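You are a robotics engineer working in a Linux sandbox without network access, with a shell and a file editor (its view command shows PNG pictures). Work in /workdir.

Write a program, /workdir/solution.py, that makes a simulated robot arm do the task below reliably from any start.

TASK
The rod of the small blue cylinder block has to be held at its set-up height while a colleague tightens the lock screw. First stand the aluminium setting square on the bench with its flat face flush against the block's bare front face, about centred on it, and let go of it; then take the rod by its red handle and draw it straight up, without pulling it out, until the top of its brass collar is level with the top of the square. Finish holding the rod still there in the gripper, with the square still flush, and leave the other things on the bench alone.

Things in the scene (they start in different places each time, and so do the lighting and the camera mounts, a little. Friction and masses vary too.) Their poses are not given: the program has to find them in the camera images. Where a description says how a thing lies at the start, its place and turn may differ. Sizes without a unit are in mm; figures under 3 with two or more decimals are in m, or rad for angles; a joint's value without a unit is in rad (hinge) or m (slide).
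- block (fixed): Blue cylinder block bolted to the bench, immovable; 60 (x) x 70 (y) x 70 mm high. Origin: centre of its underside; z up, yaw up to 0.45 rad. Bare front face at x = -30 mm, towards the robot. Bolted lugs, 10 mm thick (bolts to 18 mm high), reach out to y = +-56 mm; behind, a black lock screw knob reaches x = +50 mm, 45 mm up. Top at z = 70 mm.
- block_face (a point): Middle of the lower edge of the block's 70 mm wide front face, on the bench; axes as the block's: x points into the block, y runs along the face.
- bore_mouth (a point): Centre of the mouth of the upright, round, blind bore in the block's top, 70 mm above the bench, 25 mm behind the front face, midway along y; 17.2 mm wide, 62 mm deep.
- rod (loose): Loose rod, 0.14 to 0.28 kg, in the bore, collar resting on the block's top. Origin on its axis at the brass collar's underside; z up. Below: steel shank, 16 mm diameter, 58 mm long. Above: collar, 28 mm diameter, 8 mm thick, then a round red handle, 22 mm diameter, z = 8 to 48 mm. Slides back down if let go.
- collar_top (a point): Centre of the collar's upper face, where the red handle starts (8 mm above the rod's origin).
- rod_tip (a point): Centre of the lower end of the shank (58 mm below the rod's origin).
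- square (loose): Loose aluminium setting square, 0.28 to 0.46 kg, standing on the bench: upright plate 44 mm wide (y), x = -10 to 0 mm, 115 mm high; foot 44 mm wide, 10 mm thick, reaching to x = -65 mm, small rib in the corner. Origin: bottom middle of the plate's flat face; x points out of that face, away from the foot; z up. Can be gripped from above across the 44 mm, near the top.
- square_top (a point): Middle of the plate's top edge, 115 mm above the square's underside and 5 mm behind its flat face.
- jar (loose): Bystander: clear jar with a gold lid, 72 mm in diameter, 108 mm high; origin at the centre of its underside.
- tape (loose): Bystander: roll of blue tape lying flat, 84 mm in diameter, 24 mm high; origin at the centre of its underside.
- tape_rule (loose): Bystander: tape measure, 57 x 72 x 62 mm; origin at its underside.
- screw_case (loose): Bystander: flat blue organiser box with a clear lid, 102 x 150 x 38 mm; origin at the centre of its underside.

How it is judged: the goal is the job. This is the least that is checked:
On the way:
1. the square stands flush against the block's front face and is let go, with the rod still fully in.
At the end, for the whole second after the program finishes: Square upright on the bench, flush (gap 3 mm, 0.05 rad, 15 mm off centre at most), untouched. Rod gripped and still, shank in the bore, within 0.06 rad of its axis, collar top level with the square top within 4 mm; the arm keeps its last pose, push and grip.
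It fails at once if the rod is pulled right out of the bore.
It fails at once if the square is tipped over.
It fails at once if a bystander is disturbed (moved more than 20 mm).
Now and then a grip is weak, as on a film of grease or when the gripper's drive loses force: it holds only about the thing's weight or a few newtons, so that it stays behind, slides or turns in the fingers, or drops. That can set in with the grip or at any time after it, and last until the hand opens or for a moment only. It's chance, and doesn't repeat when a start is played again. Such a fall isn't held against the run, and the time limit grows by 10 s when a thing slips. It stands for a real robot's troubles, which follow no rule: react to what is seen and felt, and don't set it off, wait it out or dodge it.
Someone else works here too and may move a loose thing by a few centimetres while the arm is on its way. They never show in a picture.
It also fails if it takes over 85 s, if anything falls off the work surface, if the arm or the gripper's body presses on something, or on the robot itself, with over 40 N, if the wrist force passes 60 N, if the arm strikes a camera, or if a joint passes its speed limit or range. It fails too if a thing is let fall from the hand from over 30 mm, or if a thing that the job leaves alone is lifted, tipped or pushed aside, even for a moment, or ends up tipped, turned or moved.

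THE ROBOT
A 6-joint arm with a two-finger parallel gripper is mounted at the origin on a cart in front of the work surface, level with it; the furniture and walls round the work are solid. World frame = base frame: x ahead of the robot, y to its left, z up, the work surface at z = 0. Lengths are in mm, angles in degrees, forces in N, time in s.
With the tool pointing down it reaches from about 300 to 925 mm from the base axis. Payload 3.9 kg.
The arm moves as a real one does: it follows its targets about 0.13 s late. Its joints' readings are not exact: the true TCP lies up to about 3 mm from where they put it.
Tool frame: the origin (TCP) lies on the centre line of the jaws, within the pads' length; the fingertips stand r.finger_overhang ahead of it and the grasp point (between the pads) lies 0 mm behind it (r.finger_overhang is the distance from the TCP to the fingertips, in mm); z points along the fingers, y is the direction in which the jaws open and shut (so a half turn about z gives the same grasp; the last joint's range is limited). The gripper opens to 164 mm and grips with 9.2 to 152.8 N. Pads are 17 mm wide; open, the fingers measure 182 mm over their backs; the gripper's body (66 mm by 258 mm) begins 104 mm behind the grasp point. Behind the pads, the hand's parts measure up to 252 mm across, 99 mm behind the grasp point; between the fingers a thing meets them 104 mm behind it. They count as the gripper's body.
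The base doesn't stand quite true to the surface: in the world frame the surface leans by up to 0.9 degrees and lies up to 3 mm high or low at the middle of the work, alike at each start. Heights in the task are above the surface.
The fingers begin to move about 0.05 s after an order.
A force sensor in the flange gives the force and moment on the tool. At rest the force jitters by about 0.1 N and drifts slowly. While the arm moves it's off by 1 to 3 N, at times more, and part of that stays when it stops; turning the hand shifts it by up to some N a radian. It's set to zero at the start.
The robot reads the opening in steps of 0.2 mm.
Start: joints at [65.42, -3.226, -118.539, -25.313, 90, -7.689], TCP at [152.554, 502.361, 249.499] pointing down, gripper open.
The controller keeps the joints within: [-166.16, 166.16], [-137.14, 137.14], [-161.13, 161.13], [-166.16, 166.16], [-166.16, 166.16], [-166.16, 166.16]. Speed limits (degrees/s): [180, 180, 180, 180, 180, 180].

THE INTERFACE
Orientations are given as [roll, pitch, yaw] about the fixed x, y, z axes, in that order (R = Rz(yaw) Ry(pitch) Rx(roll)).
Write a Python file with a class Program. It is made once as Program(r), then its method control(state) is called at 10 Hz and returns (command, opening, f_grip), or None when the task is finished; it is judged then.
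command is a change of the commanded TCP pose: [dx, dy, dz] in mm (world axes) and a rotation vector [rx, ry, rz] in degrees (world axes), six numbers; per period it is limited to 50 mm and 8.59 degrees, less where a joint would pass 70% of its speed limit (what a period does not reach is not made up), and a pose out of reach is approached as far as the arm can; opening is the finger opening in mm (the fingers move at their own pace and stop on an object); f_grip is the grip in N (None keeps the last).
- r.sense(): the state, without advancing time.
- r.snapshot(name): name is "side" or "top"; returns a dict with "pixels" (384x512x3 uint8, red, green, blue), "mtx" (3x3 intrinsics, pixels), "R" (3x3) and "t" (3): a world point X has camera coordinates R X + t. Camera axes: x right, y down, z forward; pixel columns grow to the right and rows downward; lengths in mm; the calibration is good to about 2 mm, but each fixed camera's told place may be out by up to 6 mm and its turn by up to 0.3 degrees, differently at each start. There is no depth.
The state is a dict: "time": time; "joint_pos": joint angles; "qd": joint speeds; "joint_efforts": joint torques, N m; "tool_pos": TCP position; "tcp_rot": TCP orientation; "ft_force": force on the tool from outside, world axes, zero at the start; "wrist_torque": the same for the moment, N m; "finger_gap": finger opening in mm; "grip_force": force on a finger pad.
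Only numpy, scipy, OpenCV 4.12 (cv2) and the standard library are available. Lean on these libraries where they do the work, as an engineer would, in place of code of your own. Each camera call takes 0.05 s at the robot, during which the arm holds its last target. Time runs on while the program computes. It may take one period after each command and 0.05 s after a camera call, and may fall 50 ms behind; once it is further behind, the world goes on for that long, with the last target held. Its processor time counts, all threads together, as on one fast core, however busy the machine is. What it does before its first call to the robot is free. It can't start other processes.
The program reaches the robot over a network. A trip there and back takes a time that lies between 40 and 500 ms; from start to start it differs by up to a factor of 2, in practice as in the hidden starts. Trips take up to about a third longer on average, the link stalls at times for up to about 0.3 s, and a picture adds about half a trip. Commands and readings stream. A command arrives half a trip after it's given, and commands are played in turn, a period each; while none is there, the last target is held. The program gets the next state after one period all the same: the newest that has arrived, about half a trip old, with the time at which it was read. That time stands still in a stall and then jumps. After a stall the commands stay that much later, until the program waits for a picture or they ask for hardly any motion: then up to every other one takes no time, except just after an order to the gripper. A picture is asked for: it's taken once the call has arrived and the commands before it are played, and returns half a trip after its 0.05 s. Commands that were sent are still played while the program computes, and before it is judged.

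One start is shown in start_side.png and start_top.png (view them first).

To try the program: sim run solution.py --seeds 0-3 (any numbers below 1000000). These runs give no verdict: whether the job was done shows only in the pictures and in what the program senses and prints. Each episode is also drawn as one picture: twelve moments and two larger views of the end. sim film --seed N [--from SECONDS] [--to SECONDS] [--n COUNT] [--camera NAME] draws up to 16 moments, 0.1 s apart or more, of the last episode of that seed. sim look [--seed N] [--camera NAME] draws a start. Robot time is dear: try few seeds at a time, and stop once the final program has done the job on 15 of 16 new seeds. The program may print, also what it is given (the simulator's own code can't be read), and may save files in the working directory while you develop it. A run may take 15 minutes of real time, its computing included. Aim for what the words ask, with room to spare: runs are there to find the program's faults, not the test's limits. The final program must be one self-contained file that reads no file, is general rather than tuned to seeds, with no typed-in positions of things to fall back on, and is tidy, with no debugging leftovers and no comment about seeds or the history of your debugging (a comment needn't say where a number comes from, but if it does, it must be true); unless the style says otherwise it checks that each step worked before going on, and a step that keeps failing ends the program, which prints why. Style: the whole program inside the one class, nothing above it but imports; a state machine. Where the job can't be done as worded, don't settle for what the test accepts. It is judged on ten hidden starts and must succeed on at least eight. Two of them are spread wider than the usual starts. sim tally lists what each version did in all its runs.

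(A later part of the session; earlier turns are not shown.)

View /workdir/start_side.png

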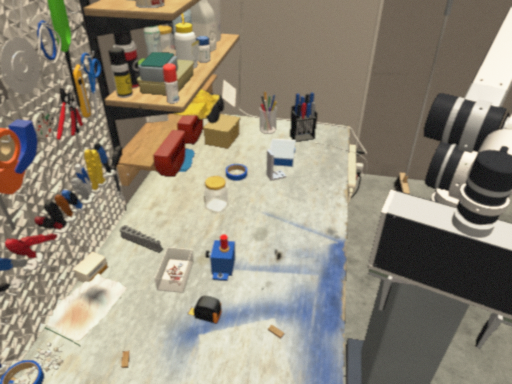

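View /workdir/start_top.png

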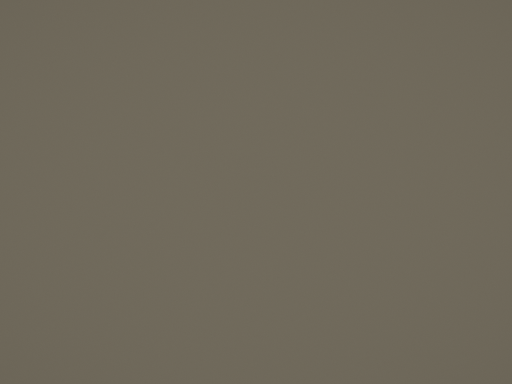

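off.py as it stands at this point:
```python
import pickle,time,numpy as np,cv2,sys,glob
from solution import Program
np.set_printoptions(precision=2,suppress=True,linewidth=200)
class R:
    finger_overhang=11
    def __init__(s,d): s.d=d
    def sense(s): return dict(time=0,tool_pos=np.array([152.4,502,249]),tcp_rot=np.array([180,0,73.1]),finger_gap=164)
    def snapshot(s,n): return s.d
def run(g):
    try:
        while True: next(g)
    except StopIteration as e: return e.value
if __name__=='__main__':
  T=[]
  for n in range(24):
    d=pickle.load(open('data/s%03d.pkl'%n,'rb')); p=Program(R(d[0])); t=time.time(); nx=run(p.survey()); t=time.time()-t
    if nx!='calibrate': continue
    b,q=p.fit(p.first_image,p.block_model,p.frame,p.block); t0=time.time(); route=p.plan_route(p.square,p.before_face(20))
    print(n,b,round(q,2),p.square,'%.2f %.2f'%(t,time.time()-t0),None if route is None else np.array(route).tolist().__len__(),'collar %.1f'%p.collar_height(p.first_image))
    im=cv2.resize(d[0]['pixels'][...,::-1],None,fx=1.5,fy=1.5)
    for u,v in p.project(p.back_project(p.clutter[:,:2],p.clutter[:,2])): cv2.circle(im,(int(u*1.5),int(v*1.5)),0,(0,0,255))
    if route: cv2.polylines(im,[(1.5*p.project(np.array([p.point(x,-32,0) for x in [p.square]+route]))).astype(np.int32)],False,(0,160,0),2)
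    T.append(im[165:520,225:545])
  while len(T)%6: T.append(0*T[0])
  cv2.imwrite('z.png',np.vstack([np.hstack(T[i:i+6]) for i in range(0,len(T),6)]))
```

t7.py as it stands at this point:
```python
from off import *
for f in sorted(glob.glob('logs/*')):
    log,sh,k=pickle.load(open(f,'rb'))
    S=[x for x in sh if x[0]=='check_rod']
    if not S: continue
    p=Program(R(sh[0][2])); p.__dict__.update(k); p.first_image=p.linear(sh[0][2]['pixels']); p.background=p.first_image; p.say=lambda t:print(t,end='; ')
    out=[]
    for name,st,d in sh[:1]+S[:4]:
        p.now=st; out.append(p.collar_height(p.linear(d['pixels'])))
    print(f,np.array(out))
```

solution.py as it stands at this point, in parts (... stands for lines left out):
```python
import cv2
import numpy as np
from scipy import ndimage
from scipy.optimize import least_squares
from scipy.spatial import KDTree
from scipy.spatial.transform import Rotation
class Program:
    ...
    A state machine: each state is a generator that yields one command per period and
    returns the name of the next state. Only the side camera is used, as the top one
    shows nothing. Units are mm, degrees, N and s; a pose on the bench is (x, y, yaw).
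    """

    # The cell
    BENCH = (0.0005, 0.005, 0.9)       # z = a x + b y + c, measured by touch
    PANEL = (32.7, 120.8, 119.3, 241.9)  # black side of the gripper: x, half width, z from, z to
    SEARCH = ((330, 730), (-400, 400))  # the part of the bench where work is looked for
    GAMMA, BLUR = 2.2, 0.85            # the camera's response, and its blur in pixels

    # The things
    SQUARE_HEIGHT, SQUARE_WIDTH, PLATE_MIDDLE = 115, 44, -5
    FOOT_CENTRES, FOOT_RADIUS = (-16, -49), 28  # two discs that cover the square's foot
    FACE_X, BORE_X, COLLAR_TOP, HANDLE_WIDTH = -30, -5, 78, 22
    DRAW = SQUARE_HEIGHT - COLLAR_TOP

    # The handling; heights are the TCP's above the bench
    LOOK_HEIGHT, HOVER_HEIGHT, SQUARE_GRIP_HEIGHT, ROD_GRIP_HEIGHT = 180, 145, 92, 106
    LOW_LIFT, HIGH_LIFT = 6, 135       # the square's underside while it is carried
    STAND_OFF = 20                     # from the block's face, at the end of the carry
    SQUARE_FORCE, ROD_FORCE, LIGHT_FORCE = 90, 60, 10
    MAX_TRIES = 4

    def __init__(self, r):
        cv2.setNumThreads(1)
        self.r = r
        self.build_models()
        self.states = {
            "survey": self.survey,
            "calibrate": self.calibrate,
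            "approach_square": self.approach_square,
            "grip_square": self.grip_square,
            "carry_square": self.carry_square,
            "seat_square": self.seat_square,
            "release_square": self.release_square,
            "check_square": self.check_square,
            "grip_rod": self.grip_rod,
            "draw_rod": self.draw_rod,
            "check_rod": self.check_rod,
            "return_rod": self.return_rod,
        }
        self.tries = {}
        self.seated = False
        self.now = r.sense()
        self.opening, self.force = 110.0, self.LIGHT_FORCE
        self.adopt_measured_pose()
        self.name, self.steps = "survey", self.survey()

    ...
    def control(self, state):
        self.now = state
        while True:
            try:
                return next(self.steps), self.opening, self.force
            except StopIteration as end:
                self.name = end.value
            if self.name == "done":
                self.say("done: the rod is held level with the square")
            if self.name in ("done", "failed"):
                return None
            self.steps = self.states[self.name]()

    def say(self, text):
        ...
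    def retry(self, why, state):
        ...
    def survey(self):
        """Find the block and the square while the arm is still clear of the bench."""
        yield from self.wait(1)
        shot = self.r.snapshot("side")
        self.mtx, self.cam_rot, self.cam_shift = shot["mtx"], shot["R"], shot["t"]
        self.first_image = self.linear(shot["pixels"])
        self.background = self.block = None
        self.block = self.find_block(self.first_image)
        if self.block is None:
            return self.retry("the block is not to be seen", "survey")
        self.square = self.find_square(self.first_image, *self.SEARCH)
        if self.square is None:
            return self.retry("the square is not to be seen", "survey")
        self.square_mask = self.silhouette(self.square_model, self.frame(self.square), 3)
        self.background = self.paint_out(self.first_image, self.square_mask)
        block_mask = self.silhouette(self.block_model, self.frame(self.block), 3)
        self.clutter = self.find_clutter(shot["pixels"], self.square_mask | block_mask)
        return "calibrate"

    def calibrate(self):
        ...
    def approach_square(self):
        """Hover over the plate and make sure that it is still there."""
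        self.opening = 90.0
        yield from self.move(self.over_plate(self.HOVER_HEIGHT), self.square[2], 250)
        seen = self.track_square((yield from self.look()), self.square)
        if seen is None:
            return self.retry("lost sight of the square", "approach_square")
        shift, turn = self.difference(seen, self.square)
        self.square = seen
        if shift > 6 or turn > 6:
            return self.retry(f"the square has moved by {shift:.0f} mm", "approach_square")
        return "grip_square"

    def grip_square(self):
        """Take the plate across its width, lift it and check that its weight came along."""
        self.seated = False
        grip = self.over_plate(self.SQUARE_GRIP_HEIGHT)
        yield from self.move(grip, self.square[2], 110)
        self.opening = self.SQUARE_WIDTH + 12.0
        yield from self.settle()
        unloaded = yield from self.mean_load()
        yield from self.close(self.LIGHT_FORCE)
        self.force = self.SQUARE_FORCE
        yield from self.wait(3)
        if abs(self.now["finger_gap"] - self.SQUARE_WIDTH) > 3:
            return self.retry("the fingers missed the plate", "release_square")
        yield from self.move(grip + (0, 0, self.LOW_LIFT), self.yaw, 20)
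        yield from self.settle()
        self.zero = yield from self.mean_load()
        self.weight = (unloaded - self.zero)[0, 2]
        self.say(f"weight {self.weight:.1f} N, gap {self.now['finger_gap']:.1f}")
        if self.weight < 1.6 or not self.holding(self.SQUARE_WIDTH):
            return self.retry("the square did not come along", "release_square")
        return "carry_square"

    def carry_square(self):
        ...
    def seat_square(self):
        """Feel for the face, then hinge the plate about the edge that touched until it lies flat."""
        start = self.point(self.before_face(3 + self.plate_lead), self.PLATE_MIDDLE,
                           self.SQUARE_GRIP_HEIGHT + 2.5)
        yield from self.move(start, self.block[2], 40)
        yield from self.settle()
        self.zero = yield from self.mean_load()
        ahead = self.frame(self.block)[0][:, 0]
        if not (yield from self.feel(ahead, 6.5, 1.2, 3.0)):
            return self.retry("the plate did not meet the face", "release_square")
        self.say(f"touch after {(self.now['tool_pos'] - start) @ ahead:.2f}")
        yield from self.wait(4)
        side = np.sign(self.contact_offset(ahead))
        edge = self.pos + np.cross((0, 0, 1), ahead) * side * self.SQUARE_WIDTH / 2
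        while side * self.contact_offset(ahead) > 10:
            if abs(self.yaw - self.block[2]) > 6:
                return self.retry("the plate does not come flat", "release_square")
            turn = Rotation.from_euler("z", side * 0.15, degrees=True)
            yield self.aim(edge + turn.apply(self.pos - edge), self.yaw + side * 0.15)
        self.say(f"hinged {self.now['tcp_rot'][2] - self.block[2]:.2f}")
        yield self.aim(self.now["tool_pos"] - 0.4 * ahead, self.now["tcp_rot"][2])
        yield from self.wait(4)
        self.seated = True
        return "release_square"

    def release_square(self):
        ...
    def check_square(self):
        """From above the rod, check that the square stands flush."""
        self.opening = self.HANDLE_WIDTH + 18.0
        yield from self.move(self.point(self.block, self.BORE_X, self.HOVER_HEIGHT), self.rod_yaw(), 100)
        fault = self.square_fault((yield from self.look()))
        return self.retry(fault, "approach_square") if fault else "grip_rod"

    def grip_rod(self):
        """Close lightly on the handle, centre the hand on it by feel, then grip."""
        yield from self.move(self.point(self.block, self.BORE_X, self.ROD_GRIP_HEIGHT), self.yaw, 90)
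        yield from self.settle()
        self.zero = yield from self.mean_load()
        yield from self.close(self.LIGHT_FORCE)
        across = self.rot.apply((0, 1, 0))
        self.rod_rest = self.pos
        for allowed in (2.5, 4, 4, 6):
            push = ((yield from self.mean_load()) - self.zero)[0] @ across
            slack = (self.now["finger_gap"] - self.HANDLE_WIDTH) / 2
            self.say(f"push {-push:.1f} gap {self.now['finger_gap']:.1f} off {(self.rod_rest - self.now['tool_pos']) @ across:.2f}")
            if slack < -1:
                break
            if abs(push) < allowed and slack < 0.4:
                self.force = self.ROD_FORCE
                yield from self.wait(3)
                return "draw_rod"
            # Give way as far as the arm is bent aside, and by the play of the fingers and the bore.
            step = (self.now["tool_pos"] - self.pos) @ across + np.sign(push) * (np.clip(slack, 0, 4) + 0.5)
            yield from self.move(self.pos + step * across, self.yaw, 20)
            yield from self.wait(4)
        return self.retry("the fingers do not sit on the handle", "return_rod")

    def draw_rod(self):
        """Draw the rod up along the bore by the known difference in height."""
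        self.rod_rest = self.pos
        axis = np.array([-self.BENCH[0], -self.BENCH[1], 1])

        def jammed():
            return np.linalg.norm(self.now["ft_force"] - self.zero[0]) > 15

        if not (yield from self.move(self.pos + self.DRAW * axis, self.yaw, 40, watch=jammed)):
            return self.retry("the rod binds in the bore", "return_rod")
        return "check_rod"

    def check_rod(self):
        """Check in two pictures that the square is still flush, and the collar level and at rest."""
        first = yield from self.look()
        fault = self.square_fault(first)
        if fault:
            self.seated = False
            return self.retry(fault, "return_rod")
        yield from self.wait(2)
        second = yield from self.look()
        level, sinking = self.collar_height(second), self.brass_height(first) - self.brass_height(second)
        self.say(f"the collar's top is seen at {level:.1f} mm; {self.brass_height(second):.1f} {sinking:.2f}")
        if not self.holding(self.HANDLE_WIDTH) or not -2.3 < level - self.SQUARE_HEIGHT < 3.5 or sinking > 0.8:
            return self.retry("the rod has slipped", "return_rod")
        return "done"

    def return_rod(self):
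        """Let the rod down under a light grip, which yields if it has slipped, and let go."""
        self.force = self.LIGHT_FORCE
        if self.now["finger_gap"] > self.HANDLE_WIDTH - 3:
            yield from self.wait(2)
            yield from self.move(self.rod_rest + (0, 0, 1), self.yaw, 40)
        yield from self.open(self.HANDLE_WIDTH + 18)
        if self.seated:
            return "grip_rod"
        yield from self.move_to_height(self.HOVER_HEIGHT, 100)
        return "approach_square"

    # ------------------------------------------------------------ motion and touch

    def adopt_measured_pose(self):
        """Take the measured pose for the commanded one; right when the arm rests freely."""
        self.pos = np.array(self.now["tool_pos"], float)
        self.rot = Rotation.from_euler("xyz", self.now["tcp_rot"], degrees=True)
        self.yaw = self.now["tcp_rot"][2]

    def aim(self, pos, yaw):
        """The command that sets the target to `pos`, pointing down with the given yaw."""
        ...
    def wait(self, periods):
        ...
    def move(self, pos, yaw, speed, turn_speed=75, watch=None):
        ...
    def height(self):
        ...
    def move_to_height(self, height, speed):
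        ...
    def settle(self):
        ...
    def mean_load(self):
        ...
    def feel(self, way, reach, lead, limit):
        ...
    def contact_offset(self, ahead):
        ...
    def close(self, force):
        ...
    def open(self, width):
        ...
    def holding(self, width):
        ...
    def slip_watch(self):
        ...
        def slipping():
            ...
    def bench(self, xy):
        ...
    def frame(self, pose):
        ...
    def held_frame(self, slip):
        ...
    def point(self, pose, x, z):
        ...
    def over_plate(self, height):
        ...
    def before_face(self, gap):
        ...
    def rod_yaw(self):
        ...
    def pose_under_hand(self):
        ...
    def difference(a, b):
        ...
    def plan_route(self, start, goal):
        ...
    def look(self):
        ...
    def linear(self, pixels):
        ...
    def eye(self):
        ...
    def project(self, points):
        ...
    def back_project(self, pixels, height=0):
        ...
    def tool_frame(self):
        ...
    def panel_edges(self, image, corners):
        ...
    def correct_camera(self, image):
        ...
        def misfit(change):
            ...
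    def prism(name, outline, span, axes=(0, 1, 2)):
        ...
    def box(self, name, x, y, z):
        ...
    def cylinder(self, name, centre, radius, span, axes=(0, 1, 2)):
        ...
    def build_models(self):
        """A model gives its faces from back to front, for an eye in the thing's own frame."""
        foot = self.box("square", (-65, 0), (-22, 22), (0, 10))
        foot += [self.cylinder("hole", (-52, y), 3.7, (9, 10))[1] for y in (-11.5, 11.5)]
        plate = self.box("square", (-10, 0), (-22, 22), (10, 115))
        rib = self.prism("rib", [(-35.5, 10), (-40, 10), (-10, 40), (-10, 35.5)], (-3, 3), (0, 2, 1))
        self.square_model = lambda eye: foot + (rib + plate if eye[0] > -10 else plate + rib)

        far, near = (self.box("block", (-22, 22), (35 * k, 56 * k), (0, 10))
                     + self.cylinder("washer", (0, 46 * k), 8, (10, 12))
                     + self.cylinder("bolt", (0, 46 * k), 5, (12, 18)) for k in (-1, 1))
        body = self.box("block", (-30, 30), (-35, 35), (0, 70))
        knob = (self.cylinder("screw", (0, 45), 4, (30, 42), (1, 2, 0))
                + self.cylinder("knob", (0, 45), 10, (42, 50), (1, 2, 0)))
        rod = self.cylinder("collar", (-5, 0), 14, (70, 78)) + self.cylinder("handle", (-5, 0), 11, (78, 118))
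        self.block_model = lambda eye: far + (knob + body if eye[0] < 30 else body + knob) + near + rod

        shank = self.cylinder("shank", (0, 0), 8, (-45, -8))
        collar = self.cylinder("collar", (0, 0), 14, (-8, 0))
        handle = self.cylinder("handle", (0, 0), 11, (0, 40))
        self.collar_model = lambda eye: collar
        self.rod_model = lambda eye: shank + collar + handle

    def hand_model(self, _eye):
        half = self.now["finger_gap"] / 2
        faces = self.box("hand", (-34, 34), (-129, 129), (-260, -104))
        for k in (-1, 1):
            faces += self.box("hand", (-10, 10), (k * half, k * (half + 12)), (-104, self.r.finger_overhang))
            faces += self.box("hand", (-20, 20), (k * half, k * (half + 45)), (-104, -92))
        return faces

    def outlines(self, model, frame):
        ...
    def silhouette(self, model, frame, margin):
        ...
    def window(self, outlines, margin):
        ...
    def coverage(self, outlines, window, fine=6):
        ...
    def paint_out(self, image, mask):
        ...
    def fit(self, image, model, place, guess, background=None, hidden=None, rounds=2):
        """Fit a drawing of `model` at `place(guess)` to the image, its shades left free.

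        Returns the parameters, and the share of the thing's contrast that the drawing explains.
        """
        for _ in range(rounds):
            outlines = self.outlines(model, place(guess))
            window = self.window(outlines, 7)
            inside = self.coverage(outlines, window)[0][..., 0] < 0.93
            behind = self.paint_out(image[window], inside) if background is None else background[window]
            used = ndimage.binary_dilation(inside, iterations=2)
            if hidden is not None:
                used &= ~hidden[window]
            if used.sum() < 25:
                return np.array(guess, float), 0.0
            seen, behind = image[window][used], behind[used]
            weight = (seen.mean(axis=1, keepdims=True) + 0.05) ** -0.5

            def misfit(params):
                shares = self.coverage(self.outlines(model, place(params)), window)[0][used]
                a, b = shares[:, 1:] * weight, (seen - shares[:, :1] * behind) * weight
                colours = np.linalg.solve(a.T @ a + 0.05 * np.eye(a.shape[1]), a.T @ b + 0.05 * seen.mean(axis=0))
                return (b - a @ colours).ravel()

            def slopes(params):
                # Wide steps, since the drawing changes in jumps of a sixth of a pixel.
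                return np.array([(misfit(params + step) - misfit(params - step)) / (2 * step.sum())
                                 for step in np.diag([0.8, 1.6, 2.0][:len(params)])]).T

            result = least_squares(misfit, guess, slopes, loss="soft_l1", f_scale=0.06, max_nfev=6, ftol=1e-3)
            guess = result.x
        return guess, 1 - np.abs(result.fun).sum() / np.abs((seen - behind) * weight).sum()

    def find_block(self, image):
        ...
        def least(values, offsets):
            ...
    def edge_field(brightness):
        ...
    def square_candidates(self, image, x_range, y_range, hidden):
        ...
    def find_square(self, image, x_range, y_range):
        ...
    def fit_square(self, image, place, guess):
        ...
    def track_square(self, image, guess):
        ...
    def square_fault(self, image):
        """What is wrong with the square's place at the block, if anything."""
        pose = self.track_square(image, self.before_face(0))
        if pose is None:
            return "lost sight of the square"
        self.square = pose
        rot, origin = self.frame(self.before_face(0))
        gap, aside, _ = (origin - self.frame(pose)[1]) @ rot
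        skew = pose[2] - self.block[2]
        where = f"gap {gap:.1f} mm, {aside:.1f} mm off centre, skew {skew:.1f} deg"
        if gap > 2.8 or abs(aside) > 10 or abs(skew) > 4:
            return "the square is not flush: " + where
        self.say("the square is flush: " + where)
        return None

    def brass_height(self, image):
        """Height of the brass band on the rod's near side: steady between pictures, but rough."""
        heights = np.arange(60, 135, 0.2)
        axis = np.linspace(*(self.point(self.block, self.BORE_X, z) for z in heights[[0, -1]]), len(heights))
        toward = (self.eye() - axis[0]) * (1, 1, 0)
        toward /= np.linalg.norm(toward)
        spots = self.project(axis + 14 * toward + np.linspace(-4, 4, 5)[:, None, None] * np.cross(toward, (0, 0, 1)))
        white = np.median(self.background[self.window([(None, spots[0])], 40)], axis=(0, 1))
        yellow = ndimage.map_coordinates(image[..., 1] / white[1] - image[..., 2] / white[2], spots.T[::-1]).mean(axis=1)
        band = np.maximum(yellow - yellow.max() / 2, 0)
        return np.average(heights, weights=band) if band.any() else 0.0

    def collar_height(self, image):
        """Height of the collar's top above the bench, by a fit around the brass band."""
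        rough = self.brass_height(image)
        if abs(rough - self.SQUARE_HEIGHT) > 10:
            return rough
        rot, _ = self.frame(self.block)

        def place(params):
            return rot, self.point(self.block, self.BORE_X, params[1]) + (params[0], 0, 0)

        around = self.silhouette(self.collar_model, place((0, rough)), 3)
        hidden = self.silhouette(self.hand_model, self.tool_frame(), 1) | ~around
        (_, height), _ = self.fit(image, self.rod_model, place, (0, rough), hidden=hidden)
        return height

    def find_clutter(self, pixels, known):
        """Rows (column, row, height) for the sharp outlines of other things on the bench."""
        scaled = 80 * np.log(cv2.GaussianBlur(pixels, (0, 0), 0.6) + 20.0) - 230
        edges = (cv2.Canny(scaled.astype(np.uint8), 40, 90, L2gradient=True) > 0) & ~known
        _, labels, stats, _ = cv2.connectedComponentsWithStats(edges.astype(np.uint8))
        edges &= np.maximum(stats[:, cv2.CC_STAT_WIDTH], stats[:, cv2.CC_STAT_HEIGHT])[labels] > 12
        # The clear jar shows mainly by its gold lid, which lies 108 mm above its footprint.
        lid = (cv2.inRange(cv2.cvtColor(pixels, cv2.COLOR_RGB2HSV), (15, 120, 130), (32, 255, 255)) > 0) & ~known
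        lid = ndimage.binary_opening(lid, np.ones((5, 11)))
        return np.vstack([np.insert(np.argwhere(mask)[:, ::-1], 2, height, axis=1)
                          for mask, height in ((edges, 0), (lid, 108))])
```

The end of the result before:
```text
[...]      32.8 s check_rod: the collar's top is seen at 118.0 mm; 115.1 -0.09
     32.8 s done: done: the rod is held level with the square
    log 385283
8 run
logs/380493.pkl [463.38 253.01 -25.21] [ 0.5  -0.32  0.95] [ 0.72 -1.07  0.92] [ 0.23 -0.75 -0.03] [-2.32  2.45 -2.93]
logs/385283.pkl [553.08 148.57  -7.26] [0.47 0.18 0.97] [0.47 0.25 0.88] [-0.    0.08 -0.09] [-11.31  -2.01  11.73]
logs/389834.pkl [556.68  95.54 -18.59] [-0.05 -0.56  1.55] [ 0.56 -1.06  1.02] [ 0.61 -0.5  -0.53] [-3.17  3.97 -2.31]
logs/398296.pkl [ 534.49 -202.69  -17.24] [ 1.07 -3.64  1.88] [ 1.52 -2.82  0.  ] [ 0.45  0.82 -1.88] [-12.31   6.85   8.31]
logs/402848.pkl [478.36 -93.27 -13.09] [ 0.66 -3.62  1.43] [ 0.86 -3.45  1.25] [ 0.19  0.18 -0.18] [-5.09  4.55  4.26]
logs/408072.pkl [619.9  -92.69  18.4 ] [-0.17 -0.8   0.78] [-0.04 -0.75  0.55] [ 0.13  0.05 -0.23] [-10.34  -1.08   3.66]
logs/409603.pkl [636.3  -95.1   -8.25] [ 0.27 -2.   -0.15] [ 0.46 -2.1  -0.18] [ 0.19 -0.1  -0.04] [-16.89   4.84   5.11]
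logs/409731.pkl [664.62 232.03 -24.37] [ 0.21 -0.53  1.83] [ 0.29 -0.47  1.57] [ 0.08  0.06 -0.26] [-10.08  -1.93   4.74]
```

```bash
cd /workdir; cat > t7.py <<'E'
from off import *
from scipy import ndimage
def bh(self,image,A,thr=.5):
    heights = np.arange(60, 135, 0.2)
    axis = np.linspace(*(self.point(self.block, self.BORE_X, z) for z in heights[[0, -1]]), len(heights))
    v=self.eye()-axis[0]; a=np.arctan2(v[1],v[0])+np.radians(np.linspace(-A,A,9))
    spots=self.project(axis+14*np.c_[np.cos(a),np.sin(a),0*a][:,None])
    white = np.median(self.background[self.window([(None, spots[0])], 40)], axis=(0, 1))
    y = ndimage.map_coordinates(image[..., 1] / white[1] - image[..., 2] / white[2], spots.T[::-1]).mean(axis=1)
    band = np.maximum(y - y.max()*thr, 0)
    return np.average(heights, weights=band)
O=[]
for f in sorted(glob.glob('logs/*')+glob.glob('old/*')):
    log,sh,k=pickle.load(open(f,'rb'))
    S=[x for x in sh if x[0]=='check_rod']
    if not S: continue
    p=Program(R(sh[0][2])); p.__dict__.update(k); p.first_image=p.linear(sh[0][2]['pixels']); p.background=p.first_image
    p.now=S[-1][1]; im=p.linear(S[-1][2]['pixels'])
    dz=p.now['tool_pos'][2]-[s for n,s,*_ in log if n=='grip_rod'][-1]['tool_pos'][2]
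    O.append([dz,p.collar_height(im)]+[bh(p,I,A) for A in (16,35,50) for I in (im,p.first_image)]); print(f,np.array(O[-1]))
O=np.array(O); print(O.mean(0),O.std(0),(O[:,2::2]-O[:,3::2]).mean(0),(O[:,2::2]-O[:,3::2]).std(0))
E
python3 t7.py
```

```text
logs/380493.pkl [ 36.97 115.01 112.77  77.24 113.34  77.69 113.85  78.04]
logs/385283.pkl [ 36.93 118.14 114.81  78.38 115.53  78.94 116.03  79.31]
logs/389834.pkl [ 36.98 113.26 114.2   78.55 115.01  78.7  115.42  78.97]
logs/398296.pkl [ 36.94 114.7  114.34  78.43 114.61  78.62 114.74  78.9 ]
logs/402848.pkl [ 36.92 114.45 114.24  79.   114.3   78.92 114.41  78.9 ]
logs/408072.pkl [ 36.93 118.02 114.62  78.8  114.75  78.79 114.9   78.85]
logs/409603.pkl [ 36.95 114.22 114.25  78.33 114.3   78.97 114.56  79.25]
logs/409731.pkl [ 36.92 114.26 115.47  79.56 116.18  79.77 116.6   80.16]
old/374848.pkl [ 36.98 114.58 114.38  79.26 115.05  79.65 115.27  79.51]
old/376609.pkl [ 36.9  113.73 113.39  78.41 114.51  79.05 114.93  79.16]
old/377874.pkl [ 36.99 115.67 116.22  78.77 116.32  78.93 116.7   79.32]
old/382786.pkl [ 36.98 114.37 116.24  78.61 116.49  79.08 116.86  79.44]
old/392820.pkl [ 36.84 114.97 113.64  78.05 113.53  78.72 113.73  78.67]
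old/392962.pkl [ 37.01 115.31 114.23  78.52 114.43  78.85 114.84  79.04]
old/397897.pkl [ 35.14 113.95 112.7   77.44 113.04  77.84 113.48  78.24]
old/402908.pkl [ 36.97 116.4  117.35  79.87 118.02  80.21 118.55  80.63]
old/404773.pkl [ 36.92 114.   112.62  79.3  113.37  79.21 113.73  79.2 ]
[ 36.84 115.   114.44  78.62 114.87  78.94 115.21  79.15] [0.43 1.34 1.26 0.66 1.28 0.59 1.32 0.6 ] [35.82 35.93 36.06] [1.01 0.94 0.87]
```

```bash
cd /workdir; python3 - <<'E'
import re
t=open('solution.py').read()
def rep(a,b):
    global t
    assert a in t,a
    t=t.replace(a,b)
for key in ('weight {','in hand','touch after','hinged','down at','push {','camera {','cands','track {'):
    t,n=re.subn(r' *self\.say\(f"%s.*\n'%re.escape(key),'',t); assert n==1,key
rep("119.3, 241.9","120.0, 242.5")
a=t.index("    def check_rod"); b=t.index("    # ------------------------------------------------------------ motion")
t=t[:a]+'''    def check_rod(self):
        """Check in two pictures that the square is still flush, and the collar level and at rest."""
        first = yield from self.look()
        fault = self.square_fault(first)
        if fault:
            self.seated = False
            return self.retry(fault, "return_rod")
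        yield from self.wait(2)
        second = yield from self.look()
        rest, before, after = (self.brass_height(image) for image in (self.first_image, first, second))
        error = after - rest - self.DRAW + self.BRASS_BIAS
        self.say(f"the collar is seen {error:+.1f} mm from level")
        if not self.holding(self.HANDLE_WIDTH) or not -2.5 < error < 3.5 or before - after > 0.8:
            return self.retry("the rod has slipped", "return_rod")
        return "done"

    def return_rod(self):
        """Let the rod down under a light grip, which yields if it has slipped, and let go."""
        self.force = self.LIGHT_FORCE
        # Fingers that lose the rod snap shut, so pause just short of where they would meet its top.
        for height in (self.HANDLE_TOP + self.r.finger_overhang + 2, self.ROD_GRIP_HEIGHT + 1):
            yield from self.wait(4)
            if self.now["finger_gap"] > self.HANDLE_WIDTH - 2 and self.height() > height:
                yield from self.move_to_height(height, 40)
                yield from self.settle()
        yield from self.open(self.ROD_OPENING)
        if self.seated:
            return "grip_rod"
        yield from self.move_to_height(self.HOVER_HEIGHT, 100)
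        return "approach_square"

'''+t[b:]
a=t.index("    def brass_height"); b=t.index("    def find_clutter")
t=t[:a]+'''    def brass_height(self, image):
        """Height above the bench of the brass band that the collar shows on the rod's near side."""
        heights = np.arange(60, 135, 0.2)
        axis = np.linspace(*(self.point(self.block, self.BORE_X, z) for z in heights[[0, -1]]), len(heights))
        view = self.eye() - axis[0]
        angles = np.arctan2(view[1], view[0]) + np.radians(np.linspace(-50, 50, 9))
        spots = self.project(axis + 14 * np.c_[np.cos(angles), np.sin(angles), np.zeros(9)][:, None])
        white = np.median(self.background[self.window([(None, spots[0])], 40)], axis=(0, 1))
        yellow = image[..., 1] / white[1] - image[..., 2] / white[2]
        profile = ndimage.map_coordinates(yellow, spots.T[::-1]).mean(axis=1)
        band = np.maximum(profile - profile.max() / 2, 0)
        return np.average(heights, weights=band) if band.any() else 0.0

'''+t[b:]
a=t.index("\n        shank = self.cylinder"); b=t.index("\n    def hand_model")
t=t[:a]+t[b:]
rep("np.diag([0.8, 1.6, 2.0][:len(params)])","np.diag([0.8, 1.6, 2.0])")
rep("used.sum() < 25","used.sum() < 100")
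rep("        self.rod_rest = self.pos\n","")
rep("self.HANDLE_WIDTH + 18.0","self.ROD_OPENING")
rep("    FACE_X, BORE_X, COLLAR_TOP, HANDLE_WIDTH = -30, -5, 78, 22\n","    FACE_X, BORE_X = -30, -5\n    COLLAR_TOP, HANDLE_TOP, HANDLE_WIDTH = 78, 118, 22\n")
rep("    MAX_TRIES = 4","    SQUARE_OPENING, ROD_OPENING = 90.0, 40.0\n    MAX_TRIES = 4")
rep("        self.opening = 90.0\n","        self.opening = self.SQUARE_OPENING\n")
rep("110.0, self.LIGHT_FORCE","self.SQUARE_OPENING, self.LIGHT_FORCE")
rep("its blur in pixels\n","its blur in pixels\n    BRASS_BIAS = 0.8                   # the collar's rise reads this much short, on average\n")
rep("abs(self.yaw - self.block[2]) > 6","abs(self.yaw - self.block[2]) > 10")
rep("side * 0.15, degrees","side * 0.2, degrees"); rep("side * 0.15)","side * 0.2)")
rep("""        yield from self.wait(4)
        self.seated = True
""","""        yield from self.wait(4)
        if not self.holding(self.SQUARE_WIDTH):
            return self.retry("the grip on the square has weakened", "release_square")
        self.seated = True
""")
rep("abs(skew) > 4","abs(skew) > 5")
rep("""        if gap > 2.8""","""        # Touch has set the yaw better than a picture can tell it, hence the wide limit on skew.
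        if gap > 2.8""")
rep('''self.say("done: the rod is held''','''self.say("the rod is held''')
rep("""        self.seated = False
        self.now = r.sense()
""","""        self.mtx = self.cam_rot = self.cam_shift = None
        self.first_image = self.background = self.square_mask = self.clutter = None
        self.block = self.square = None  # poses on the bench
        self.zero = None                 # the force and moment read at rest, before a contact
        self.weight = 0.0                # the square's, as felt
        self.plate_lead = 0.0            # how far the held plate stands ahead of where it should
        self.seated = False              # whether the square has been felt flat against the face
        self.now = r.sense()
""")
rep("        self.background = self.block = None\n","")
rep("""            yield from self.move(self.pos + step * across, self.yaw, 20)""","""            yield from self.move(self.pos + step * across, self.yaw, 20)""")
open('solution.py','w').write(t)
E
cat solution.py; awk 'length>110{print FILENAME": "FNR": "length}' solution.py
```

```text
import cv2
import numpy as np
from scipy import ndimage
from scipy.optimize import least_squares
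from scipy.spatial import KDTree
from scipy.spatial.transform import Rotation


class Program:
    """Stands the setting square against the block, then holds the rod at its height.

    A state machine: each state is a generator that yields one command per period and
    returns the name of the next state. Only the side camera is used, as the top one
    shows nothing. Units are mm, degrees, N and s; a pose on the bench is (x, y, yaw).
    """

    # The cell
    BENCH = (0.0005, 0.005, 0.9)       # z = a x + b y + c, measured by touch
    PANEL = (32.7, 120.8, 120.0, 242.5)  # black side of the gripper: x, half width, z from, z to
    SEARCH = ((330, 730), (-400, 400))  # the part of the bench where work is looked for
    GAMMA, BLUR = 2.2, 0.85            # the camera's response, and its blur in pixels
    BRASS_BIAS = 0.8                   # the collar's rise reads this much short, on average

    # The things
    SQUARE_HEIGHT, SQUARE_WIDTH, PLATE_MIDDLE = 115, 44, -5
    FOOT_CENTRES, FOOT_RADIUS = (-16, -49), 28  # two discs that cover the square's foot
    FACE_X, BORE_X = -30, -5
    COLLAR_TOP, HANDLE_TOP, HANDLE_WIDTH = 78, 118, 22
    DRAW = SQUARE_HEIGHT - COLLAR_TOP

    # The handling; heights are the TCP's above the bench
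    LOOK_HEIGHT, HOVER_HEIGHT, SQUARE_GRIP_HEIGHT, ROD_GRIP_HEIGHT = 180, 145, 92, 106
    LOW_LIFT, HIGH_LIFT = 6, 135       # the square's underside while it is carried
    STAND_OFF = 20                     # from the block's face, at the end of the carry
    SQUARE_FORCE, ROD_FORCE, LIGHT_FORCE = 90, 60, 10
    SQUARE_OPENING, ROD_OPENING = 90.0, 40.0
    MAX_TRIES = 4

    def __init__(self, r):
        cv2.setNumThreads(1)
        self.r = r
        self.build_models()
        self.states = {
            "survey": self.survey,
            "calibrate": self.calibrate,
            "approach_square": self.approach_square,
            "grip_square": self.grip_square,
            "carry_square": self.carry_square,
            "seat_square": self.seat_square,
            "release_square": self.release_square,
            "check_square": self.check_square,
            "grip_rod": self.grip_rod,
            "draw_rod": self.draw_rod,
            "check_rod": self.check_rod,
            "return_rod": self.return_rod,
        }
        self.tries = {}
        self.mtx = self.cam_rot = self.cam_shift = None
        self.first_image = self.background = self.square_mask = self.clutter = None
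        self.block = self.square = None  # poses on the bench
        self.zero = None                 # the force and moment read at rest, before a contact
        self.weight = 0.0                # the square's, as felt
        self.plate_lead = 0.0            # how far the held plate stands ahead of where it should
        self.seated = False              # whether the square has been felt flat against the face
        self.now = r.sense()
        self.opening, self.force = self.SQUARE_OPENING, self.LIGHT_FORCE
        self.adopt_measured_pose()
        self.name, self.steps = "survey", self.survey()

    # ------------------------------------------------------------ state machine

    def control(self, state):
        self.now = state
        while True:
            try:
                return next(self.steps), self.opening, self.force
            except StopIteration as end:
                self.name = end.value
            if self.name == "done":
                self.say("the rod is held level with the square")
            if self.name in ("done", "failed"):
                return None
            self.steps = self.states[self.name]()

    def say(self, text):
        print(f"{self.now['time']:5.1f} s {self.name}: {text}")

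    def retry(self, why, state):
        """Report a step that failed; go on with `state` unless the step keeps failing."""
        self.tries[self.name] = self.tries.get(self.name, 0) + 1
        if self.tries[self.name] >= self.MAX_TRIES:
            self.say(f"giving up after {self.MAX_TRIES} tries: {why}")
            return "failed"
        self.say(why)
        return state

    def survey(self):
        """Find the block and the square while the arm is still clear of the bench."""
        yield from self.wait(1)
        shot = self.r.snapshot("side")
        self.mtx, self.cam_rot, self.cam_shift = shot["mtx"], shot["R"], shot["t"]
        self.first_image = self.linear(shot["pixels"])
        self.block = self.find_block(self.first_image)
        if self.block is None:
            return self.retry("the block is not to be seen", "survey")
        self.square = self.find_square(self.first_image, *self.SEARCH)
        if self.square is None:
            return self.retry("the square is not to be seen", "survey")
        self.square_mask = self.silhouette(self.square_model, self.frame(self.square), 3)
        self.background = self.paint_out(self.first_image, self.square_mask)
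        block_mask = self.silhouette(self.block_model, self.frame(self.block), 3)
        self.clutter = self.find_clutter(shot["pixels"], self.square_mask | block_mask)
        return "calibrate"

    def calibrate(self):
        """Show the camera the gripper near the square, and correct the camera's pose by it."""
        x, y = np.clip(self.square[:2] + (0, 60), (470, -280), (560, 400))
        yield from self.move((x, y, self.LOOK_HEIGHT), 80 + 8 * self.tries.get(self.name, 0), 450)
        image = yield from self.look()
        self.adopt_measured_pose()
        pixels = [self.project(self.frame(pose)[1]) for pose in (self.block, self.square)]
        if not self.correct_camera(image):
            return self.retry("the gripper's panel is not seen clearly", "calibrate")
        self.block[:2], self.square[:2] = (self.back_project(p)[:2] for p in pixels)
        self.block, _ = self.fit(self.first_image, self.block_model, self.frame, self.block, hidden=self.square_mask)
        seen = self.track_square(image, self.square)
        if seen is None:
            return self.retry("lost sight of the square", "calibrate")
        self.square = seen
        self.say(f"block at {self.block.round(1)}, square at {self.square.round(1)}")
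        return "approach_square"

    def approach_square(self):
        """Hover over the plate and make sure that it is still there."""
        self.opening = self.SQUARE_OPENING
        yield from self.move(self.over_plate(self.HOVER_HEIGHT), self.square[2], 250)
        seen = self.track_square((yield from self.look()), self.square)
        if seen is None:
            return self.retry("lost sight of the square", "approach_square")
        shift, turn = self.difference(seen, self.square)
        self.square = seen
        if shift > 6 or turn > 6:
            return self.retry(f"the square has moved by {shift:.0f} mm", "approach_square")
        return "grip_square"

    def grip_square(self):
        """Take the plate across its width, lift it and check that its weight came along."""
        self.seated = False
        grip = self.over_plate(self.SQUARE_GRIP_HEIGHT)
        yield from self.move(grip, self.square[2], 110)
        self.opening = self.SQUARE_WIDTH + 12.0
        yield from self.settle()
        unloaded = yield from self.mean_load()
        yield from self.close(self.LIGHT_FORCE)
        self.force = self.SQUARE_FORCE
        yield from self.wait(3)
        if abs(self.now["finger_gap"] - self.SQUARE_WIDTH) > 3:
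            return self.retry("the fingers missed the plate", "release_square")
        yield from self.move(grip + (0, 0, self.LOW_LIFT), self.yaw, 20)
        yield from self.settle()
        self.zero = yield from self.mean_load()
        self.weight = (unloaded - self.zero)[0, 2]
        if self.weight < 1.6 or not self.holding(self.SQUARE_WIDTH):
            return self.retry("the square did not come along", "release_square")
        return "carry_square"

    def carry_square(self):
        """Bring the square before the face, just above the bench so that a slip can't topple it."""
        goal = self.before_face(self.STAND_OFF)
        route = self.plan_route(self.square, goal)
        if route is None:
            self.say("no free way along the bench, carrying high")
            legs = [(self.square, self.HIGH_LIFT), (goal, self.HIGH_LIFT), (goal, self.LOW_LIFT)]
        else:
            legs = [(pose, self.LOW_LIFT) for pose in route]
        for pose, lift in legs:
            target = self.point(pose, self.PLATE_MIDDLE, self.SQUARE_GRIP_HEIGHT + lift)
            # Dragged face first, a slipping square would tip soonest: go slowest that way.
            way = target - self.pos
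            face_first = max(way @ self.frame((0, 0, yaw))[0][:, 0] for yaw in (self.yaw, pose[2]))
            speed = min(85, 30 * np.linalg.norm(way) / max(face_first, 1))
            if not (yield from self.move(target, pose[2], speed, 30, self.slip_watch())):
                return self.retry("the square is slipping", "release_square")
        image = yield from self.look()
        (shift, rise, pitch), quality = self.fit_square(image, self.held_frame, (0, 0, 0))
        if quality < 0.4 or abs(shift) > 5 or abs(rise) > 5 or abs(pitch) > 3:
            return self.retry("the square has shifted in the fingers", "release_square")
        self.plate_lead = shift - min(np.radians(pitch), 0) * self.SQUARE_GRIP_HEIGHT
        return "seat_square"

    def seat_square(self):
        """Feel for the face, then hinge the plate about the edge that touched until it lies flat."""
        start = self.point(self.before_face(3 + self.plate_lead), self.PLATE_MIDDLE,
                           self.SQUARE_GRIP_HEIGHT + 2.5)
        yield from self.move(start, self.block[2], 40)
        yield from self.settle()
        self.zero = yield from self.mean_load()
        ahead = self.frame(self.block)[0][:, 0]
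        if not (yield from self.feel(ahead, 6.5, 1.2, 3.0)):
            return self.retry("the plate did not meet the face", "release_square")
        yield from self.wait(4)
        side = np.sign(self.contact_offset(ahead))
        edge = self.pos + np.cross((0, 0, 1), ahead) * side * self.SQUARE_WIDTH / 2
        while side * self.contact_offset(ahead) > 10:
            if abs(self.yaw - self.block[2]) > 10:
                return self.retry("the plate does not come flat", "release_square")
            turn = Rotation.from_euler("z", side * 0.2, degrees=True)
            yield self.aim(edge + turn.apply(self.pos - edge), self.yaw + side * 0.2)
        yield self.aim(self.now["tool_pos"] - 0.4 * ahead, self.now["tcp_rot"][2])
        yield from self.wait(4)
        if not self.holding(self.SQUARE_WIDTH):
            return self.retry("the grip on the square has weakened", "release_square")
        self.seated = True
        return "release_square"

    def release_square(self):
        """Stand the square on the bench, wherever it is, let go and rise clear of it."""
        if self.seated:
            self.zero = yield from self.mean_load()
            lift = self.height() - self.SQUARE_GRIP_HEIGHT
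            yield from self.feel(np.array([0, 0, -1.0]), lift - 0.4, 1.0, 2.0)
            yield self.aim(np.r_[self.pos[:2], self.now["tool_pos"][2]], self.yaw)
        elif self.now["finger_gap"] > self.SQUARE_WIDTH - 3:
            # It may have slid or turned; a light grip lets it settle flat without pressing hard.
            if self.height() > self.SQUARE_GRIP_HEIGHT + self.LOW_LIFT + 2:
                yield from self.move_to_height(self.SQUARE_GRIP_HEIGHT + self.LOW_LIFT, 80)
            self.force = self.LIGHT_FORCE
            yield from self.wait(2)
            yield from self.move_to_height(self.SQUARE_GRIP_HEIGHT + 0.5, 10)
        yield from self.wait(2)
        yield from self.open(self.SQUARE_WIDTH + 20)
        self.square = self.pose_under_hand()
        yield from self.move_to_height(self.HOVER_HEIGHT, 120)
        return "check_square" if self.seated else "approach_square"

    def check_square(self):
        """From above the rod, check that the square stands flush."""
        self.opening = self.ROD_OPENING
        yield from self.move(self.point(self.block, self.BORE_X, self.HOVER_HEIGHT), self.rod_yaw(), 100)
        fault = self.square_fault((yield from self.look()))
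        return self.retry(fault, "approach_square") if fault else "grip_rod"

    def grip_rod(self):
        """Close lightly on the handle, centre the hand on it by feel, then grip."""
        yield from self.move(self.point(self.block, self.BORE_X, self.ROD_GRIP_HEIGHT), self.yaw, 90)
        yield from self.settle()
        self.zero = yield from self.mean_load()
        yield from self.close(self.LIGHT_FORCE)
        across = self.rot.apply((0, 1, 0))
        for allowed in (2.5, 4, 4, 6):
            push = ((yield from self.mean_load()) - self.zero)[0] @ across
            slack = (self.now["finger_gap"] - self.HANDLE_WIDTH) / 2
            if slack < -1:
                break
            if abs(push) < allowed and slack < 0.4:
                self.force = self.ROD_FORCE
                yield from self.wait(3)
                return "draw_rod"
            # Give way as far as the arm is bent aside, and by the play of the fingers and the bore.
            step = (self.now["tool_pos"] - self.pos) @ across + np.sign(push) * (np.clip(slack, 0, 4) + 0.5)
            yield from self.move(self.pos + step * across, self.yaw, 20)
            yield from self.wait(4)
        return self.retry("the fingers do not sit on the handle", "return_rod")

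    def draw_rod(self):
        """Draw the rod up along the bore by the known difference in height."""
        axis = np.array([-self.BENCH[0], -self.BENCH[1], 1])

        def jammed():
            return np.linalg.norm(self.now["ft_force"] - self.zero[0]) > 15

        if not (yield from self.move(self.pos + self.DRAW * axis, self.yaw, 40, watch=jammed)):
            return self.retry("the rod binds in the bore", "return_rod")
        return "check_rod"

    def check_rod(self):
        """Check in two pictures that the square is still flush, and the collar level and at rest."""
        first = yield from self.look()
        fault = self.square_fault(first)
        if fault:
            self.seated = False
            return self.retry(fault, "return_rod")
        yield from self.wait(2)
        second = yield from self.look()
        rest, before, after = (self.brass_height(image) for image in (self.first_image, first, second))
        error = after - rest - self.DRAW + self.BRASS_BIAS
        self.say(f"the collar is seen {error:+.1f} mm from level")
        if not self.holding(self.HANDLE_WIDTH) or not -2.5 < error < 3.5 or before - after > 0.8:
            return self.retry("the rod has slipped", "return_rod")
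        return "done"

    def return_rod(self):
        """Let the rod down under a light grip, which yields if it has slipped, and let go."""
< truncated lines 294-544 >
...e = least_squares(lambda c: np.r_[misfit(c), 0.3 * c / spread], np.zeros(6),
                               loss="soft_l1", f_scale=0.3, x_scale=spread).x
        if np.percentile(np.abs(misfit(change)), 85) > 0.5 or np.abs(change / spread).max() > 5:
            self.cam_rot, self.cam_shift = told
            return False
        return True

    # ------------------------------------------------------------ models of the things

    @staticmethod
    def prism(name, outline, span, axes=(0, 1, 2)):
        """The faces (shade, corners, normal) of a convex prism; like faces share a shade."""
        low, high = (np.insert(np.array(outline, float), 2, z, axis=1)[:, np.argsort(axes)] for z in span)
        sides = [np.array([low[i - 1], low[i], high[i], high[i - 1]]) for i in range(len(low))]
        faces = []
        for i, face in enumerate([low, high] + sides):
            normal = np.cross(face[1] - face[0], face[2] - face[1])
            normal *= np.sign(normal @ (face[0] - (low + high).mean(axis=0) / 2)) / np.linalg.norm(normal)
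            curved = i > 1 and len(sides) > 4
            faces.append(((name, 0, 0, 0) if curved else (name, *np.round(normal)), face, normal))
        return faces

    def box(self, name, x, y, z):
        return self.prism(name, [(x[0], y[0]), (x[1], y[0]), (x[1], y[1]), (x[0], y[1])], z)

    def cylinder(self, name, centre, radius, span, axes=(0, 1, 2)):
        angles = np.arange(12) * np.pi / 6
        return self.prism(name, radius * np.c_[np.cos(angles), np.sin(angles)] + centre, span, axes)

    def build_models(self):
        """A model gives its faces from back to front, for an eye in the thing's own frame."""
        foot = self.box("square", (-65, 0), (-22, 22), (0, 10))
        foot += [self.cylinder("hole", (-52, y), 3.7, (9, 10))[1] for y in (-11.5, 11.5)]
        plate = self.box("square", (-10, 0), (-22, 22), (10, 115))
        rib = self.prism("rib", [(-35.5, 10), (-40, 10), (-10, 40), (-10, 35.5)], (-3, 3), (0, 2, 1))
        self.square_model = lambda eye: foot + (rib + plate if eye[0] > -10 else plate + rib)

        far, near = (self.box("block", (-22, 22), (35 * k, 56 * k), (0, 10))
                     + self.cylinder("washer", (0, 46 * k), 8, (10, 12))
                     + self.cylinder("bolt", (0, 46 * k), 5, (12, 18)) for k in (-1, 1))
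        body = self.box("block", (-30, 30), (-35, 35), (0, 70))
        knob = (self.cylinder("screw", (0, 45), 4, (30, 42), (1, 2, 0))
                + self.cylinder("knob", (0, 45), 10, (42, 50), (1, 2, 0)))
        rod = self.cylinder("collar", (-5, 0), 14, (70, 78)) + self.cylinder("handle", (-5, 0), 11, (78, 118))
        self.block_model = lambda eye: far + (knob + body if eye[0] < 30 else body + knob) + near + rod

    def hand_model(self, _eye):
        half = self.now["finger_gap"] / 2
        faces = self.box("hand", (-34, 34), (-129, 129), (-260, -104))
        for k in (-1, 1):
            faces += self.box("hand", (-10, 10), (k * half, k * (half + 12)), (-104, self.r.finger_overhang))
            faces += self.box("hand", (-20, 20), (k * half, k * (half + 45)), (-104, -92))
        return faces

    def outlines(self, model, frame):
        """The faces turned to the camera, as (shade, polygon in the picture)."""
        rot, origin = frame
        eye = (self.eye() - origin) @ rot
        shades, faces = zip(*((s, f) for s, f, normal in model(eye) if normal @ (eye - f[0]) > 0))
        corners = self.project(np.vstack(faces) @ rot.T + origin)
        return list(zip(shades, np.split(corners, np.cumsum([len(f) for f in faces])[:-1])))

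    def silhouette(self, model, frame, margin):
        mask = np.zeros(self.first_image.shape[:2], np.uint8)
        for _, polygon in self.outlines(model, frame):
            cv2.fillConvexPoly(mask, np.round(polygon).astype(np.int32), 1)
        return cv2.dilate(mask, cv2.getStructuringElement(cv2.MORPH_ELLIPSE, (2 * margin + 1,) * 2)) > 0

    def window(self, outlines, margin):
        corners = np.vstack([polygon for _, polygon in outlines])
        size = np.array(self.first_image.shape[1::-1])
        low = np.clip(corners.min(axis=0) - margin, 0, size - 8).astype(int)
        high = np.clip(corners.max(axis=0) + margin + 2, low + 8, size).astype(int)
        return np.s_[low[1]:high[1], low[0]:high[0]]

    def coverage(self, outlines, window, fine=6):
        """Each shade's share of each pixel, blurred as the camera does; the background first."""
        rows, columns = window
        size = (columns.stop - columns.start, rows.stop - rows.start)
        canvas, shades = np.zeros((size[1] * fine, size[0] * fine), np.uint8), {None: 0}
        for shade, polygon in outlines:
            corners = (polygon - (columns.start, rows.start) + 0.5) * fine - 0.5
            cv2.fillConvexPoly(canvas, np.round(16 * corners).astype(np.int32),
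                               shades.setdefault(shade, len(shades)), shift=4)
        shares = np.dstack([cv2.resize((canvas == k).astype(np.float32), size, interpolation=cv2.INTER_AREA)
                            for k in range(len(shades))])
        return cv2.GaussianBlur(shares, (7, 7), self.BLUR), list(shades)

    # ------------------------------------------------------------ finding things

    def paint_out(self, image, mask):
        pixels = np.round(255 * image ** (1 / self.GAMMA)).astype(np.uint8)
        return self.linear(cv2.inpaint(pixels, mask.astype(np.uint8), 2, cv2.INPAINT_TELEA))

    def fit(self, image, model, place, guess, background=None, hidden=None, rounds=2):
        """Fit a drawing of `model` at `place(guess)` to the image, its shades left free.

        Returns the parameters, and the share of the thing's contrast that the drawing explains.
        """
        for _ in range(rounds):
            outlines = self.outlines(model, place(guess))
            window = self.window(outlines, 7)
            inside = self.coverage(outlines, window)[0][..., 0] < 0.93
            behind = self.paint_out(image[window], inside) if background is None else background[window]
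            used = ndimage.binary_dilation(inside, iterations=2)
            if hidden is not None:
                used &= ~hidden[window]
            if used.sum() < 100:
                return np.array(guess, float), 0.0
            seen, behind = image[window][used], behind[used]
            weight = (seen.mean(axis=1, keepdims=True) + 0.05) ** -0.5

            def misfit(params):
                shares = self.coverage(self.outlines(model, place(params)), window)[0][used]
                a, b = shares[:, 1:] * weight, (seen - shares[:, :1] * behind) * weight
                colours = np.linalg.solve(a.T @ a + 0.05 * np.eye(a.shape[1]), a.T @ b + 0.05 * seen.mean(axis=0))
                return (b - a @ colours).ravel()

            def slopes(params):
                # Wide steps, since the drawing changes in jumps of a sixth of a pixel.
                return np.array([(misfit(params + step) - misfit(params - step)) / (2 * step.sum())
                                 for step in np.diag([0.8, 1.6, 2.0])]).T

            result = least_squares(misfit, guess, slopes, loss="soft_l1", f_scale=0.06, max_nfev=6, ftol=1e-3)
            guess = result.x
        return guess, 1 - np.abs(result.fun).sum() / np.abs((seen - behind) * weight).sum()

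    def find_block(self, image):
        """Look for a red handle over something blue, and fit the block there."""
        red, green, blue = cv2.split(image ** (1 / self.GAMMA))
        redness = cv2.GaussianBlur((red - np.maximum(green, blue)) / (red + 0.08), (0, 0), 1.2)
        blueness = np.minimum((blue - red) / (blue + 0.08), 0.3)
        xs, ys = np.meshgrid(*(np.arange(low - 30, high + 30, 3.0) for low, high in self.SEARCH))

        def least(values, offsets):
            spots = (self.project(np.dstack([xs + x, ys + y, np.full_like(xs, z)])) for x, y, z in offsets)
            return np.min([cv2.remap(values, s.astype(np.float32), None, cv2.INTER_LINEAR) for s in spots], axis=0)

        score = (least(redness, [(-5, 0, 92), (-5, 0, 105), (-5, 0, 118)])
                 + least(blueness, [(-20, 25, 35), (15, 25, 35), (-5, 25, 55)]))
        x, y = xs.flat[score.argmax()], ys.flat[score.argmax()]
        fits = [self.fit(image, self.block_model, self.frame, (x, y, yaw), rounds=1) for yaw in (-16, 16)]
        pose, quality = self.fit(image, self.block_model, self.frame, max(fits, key=lambda f: f[1])[0], rounds=1)
        return pose if quality > 0.6 else None

    @staticmethod
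    def edge_field(brightness):
        """The gradient, with strong edges counting no more than clear ones."""
        gradient = np.dstack([cv2.Sobel(brightness, cv2.CV_32F, *d, scale=1 / 8) for d in ((1, 0), (0, 1))])
        return gradient / np.sqrt((gradient ** 2).sum(axis=2, keepdims=True) + 0.05 ** 2)

    def square_candidates(self, image, x_range, y_range, hidden):
        """The likeliest poses (score, x, y, yaw), by matching the edges of drawn squares."""
        field = self.edge_field(np.log(image.mean(axis=2) + 0.01))
        field[hidden] = 0
        found = []
        for x in np.arange(x_range[0] + 50, x_range[1], 100):
            for y in np.arange(y_range[0] + 80, y_range[1], 160):
                centre = self.project(self.frame((x, y, 0))[1])
                corners = self.project(np.array([(x - 50, y + 80, 0), (x + 50, y + 80, 0)]))
                du, dv = np.abs(corners - centre).max(axis=0).astype(int) + 2
                for yaw in range(-96, 97, 12):
                    outlines = self.outlines(self.square_model, self.frame((x, y, yaw)))
                    rows, columns = window = self.window(outlines, 3)
                    shares, shades = self.coverage(outlines, window, 2)
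                    top, left = max(rows.start - dv, 0), max(columns.start - du, 0)
                    area = field[top:rows.stop + dv, left:columns.stop + du]
                    # Upward faces are bright; an upright one may be lit as well, or be in shade.
                    for lit in (None, 1, 2):
                        tones = [0] + [0.35 if s[0] != "hole" and (s[3] > 0 or lit and s[lit]) else -0.8
                                       for s in shades[1:]]
                        drawn = self.edge_field(shares @ np.float32(tones))
                        _, score, _, (u, v) = cv2.minMaxLoc(cv2.matchTemplate(area, drawn, cv2.TM_CCORR_NORMED))
                        origin = self.back_project(centre + (left + u - columns.start, top + v - rows.start))
                        found.append((score, origin[0], origin[1], yaw))
        best = []
        for candidate in np.array(sorted(found, reverse=True)[:100]):
            if all(np.hypot(*(candidate - other)[1:3]) > 25 for other in best):
                best.append(candidate)
        return best[:4]

    def find_square(self, image, x_range, y_range):
        hidden = self.silhouette(self.hand_model, self.tool_frame(), 2)
        fits = []
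        for score, *pose in self.square_candidates(image, x_range, y_range, hidden):
            pose, quality = self.fit_square(image, self.frame, pose)
            fits.append((2 * score + quality, quality, pose))
        _, quality, pose = max(fits, key=lambda f: f[0])
        return pose if quality > 0.5 else None

    def fit_square(self, image, place, guess):
        """Fit the square, leaving out what the hand and the block may hide of it."""
        hidden = self.silhouette(self.hand_model, self.tool_frame(), 2)
        rot, origin = block = self.frame(self.block)
        if max((p - origin) @ rot[:, 0] for p in (self.eye(), place(guess)[1] - 10 * rot[:, 0])) > self.FACE_X:
            hidden |= self.silhouette(self.block_model, block, 1)
        return self.fit(image, self.square_model, place, guess, self.background, hidden)

    def track_square(self, image, guess):
        """The square's pose, at `guess` or else somewhere around it; None if it is not seen."""
        pose, quality = self.fit_square(image, self.frame, guess)
        if quality > 0.6 and max(self.difference(pose, guess)) < 5:
            return pose
        return self.find_square(image, guess[0] + np.array([-100, 100]), guess[1] + np.array([-160, 160]))

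    def square_fault(self, image):
        """What is wrong with the square's place at the block, if anything."""
        pose = self.track_square(image, self.before_face(0))
        if pose is None:
            return "lost sight of the square"
        self.square = pose
        rot, origin = self.frame(self.before_face(0))
        gap, aside, _ = (origin - self.frame(pose)[1]) @ rot
        skew = pose[2] - self.block[2]
        where = f"gap {gap:.1f} mm, {aside:.1f} mm off centre, skew {skew:.1f} deg"
        # Touch has set the yaw better than a picture can tell it, hence the wide limit on skew.
        if gap > 2.8 or abs(aside) > 10 or abs(skew) > 5:
            return "the square is not flush: " + where
        self.say("the square is flush: " + where)
        return None

    def brass_height(self, image):
        """Height above the bench of the brass band that the collar shows on the rod's near side."""
        heights = np.arange(60, 135, 0.2)
        axis = np.linspace(*(self.point(self.block, self.BORE_X, z) for z in heights[[0, -1]]), len(heights))
        view = self.eye() - axis[0]
        angles = np.arctan2(view[1], view[0]) + np.radians(np.linspace(-50, 50, 9))
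        spots = self.project(axis + 14 * np.c_[np.cos(angles), np.sin(angles), np.zeros(9)][:, None])
        white = np.median(self.background[self.window([(None, spots[0])], 40)], axis=(0, 1))
        yellow = image[..., 1] / white[1] - image[..., 2] / white[2]
        profile = ndimage.map_coordinates(yellow, spots.T[::-1]).mean(axis=1)
        band = np.maximum(profile - profile.max() / 2, 0)
        return np.average(heights, weights=band) if band.any() else 0.0

    def find_clutter(self, pixels, known):
        """Rows (column, row, height) for the sharp outlines of other things on the bench."""
        scaled = 80 * np.log(cv2.GaussianBlur(pixels, (0, 0), 0.6) + 20.0) - 230
        edges = (cv2.Canny(scaled.astype(np.uint8), 40, 90, L2gradient=True) > 0) & ~known
        _, labels, stats, _ = cv2.connectedComponentsWithStats(edges.astype(np.uint8))
        edges &= np.maximum(stats[:, cv2.CC_STAT_WIDTH], stats[:, cv2.CC_STAT_HEIGHT])[labels] > 12
        # The clear jar shows mainly by its gold lid, which lies 108 mm above its footprint.
        lid = (cv2.inRange(cv2.cvtColor(pixels, cv2.COLOR_RGB2HSV), (15, 120, 130), (32, 255, 255)) > 0) & ~known
        lid = ndimage.binary_opening(lid, np.ones((5, 11)))
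        return np.vstack([np.insert(np.argwhere(mask)[:, ::-1], 2, height, axis=1)
                          for mask, height in ((edges, 0), (lid, 108))])
solution.py: 125: 117
solution.py: 659: 114
solution.py: 680: 115
solution.py: 686: 113
solution.py: 716: 112
solution.py: 738: 111
solution.py: 785: 113
```

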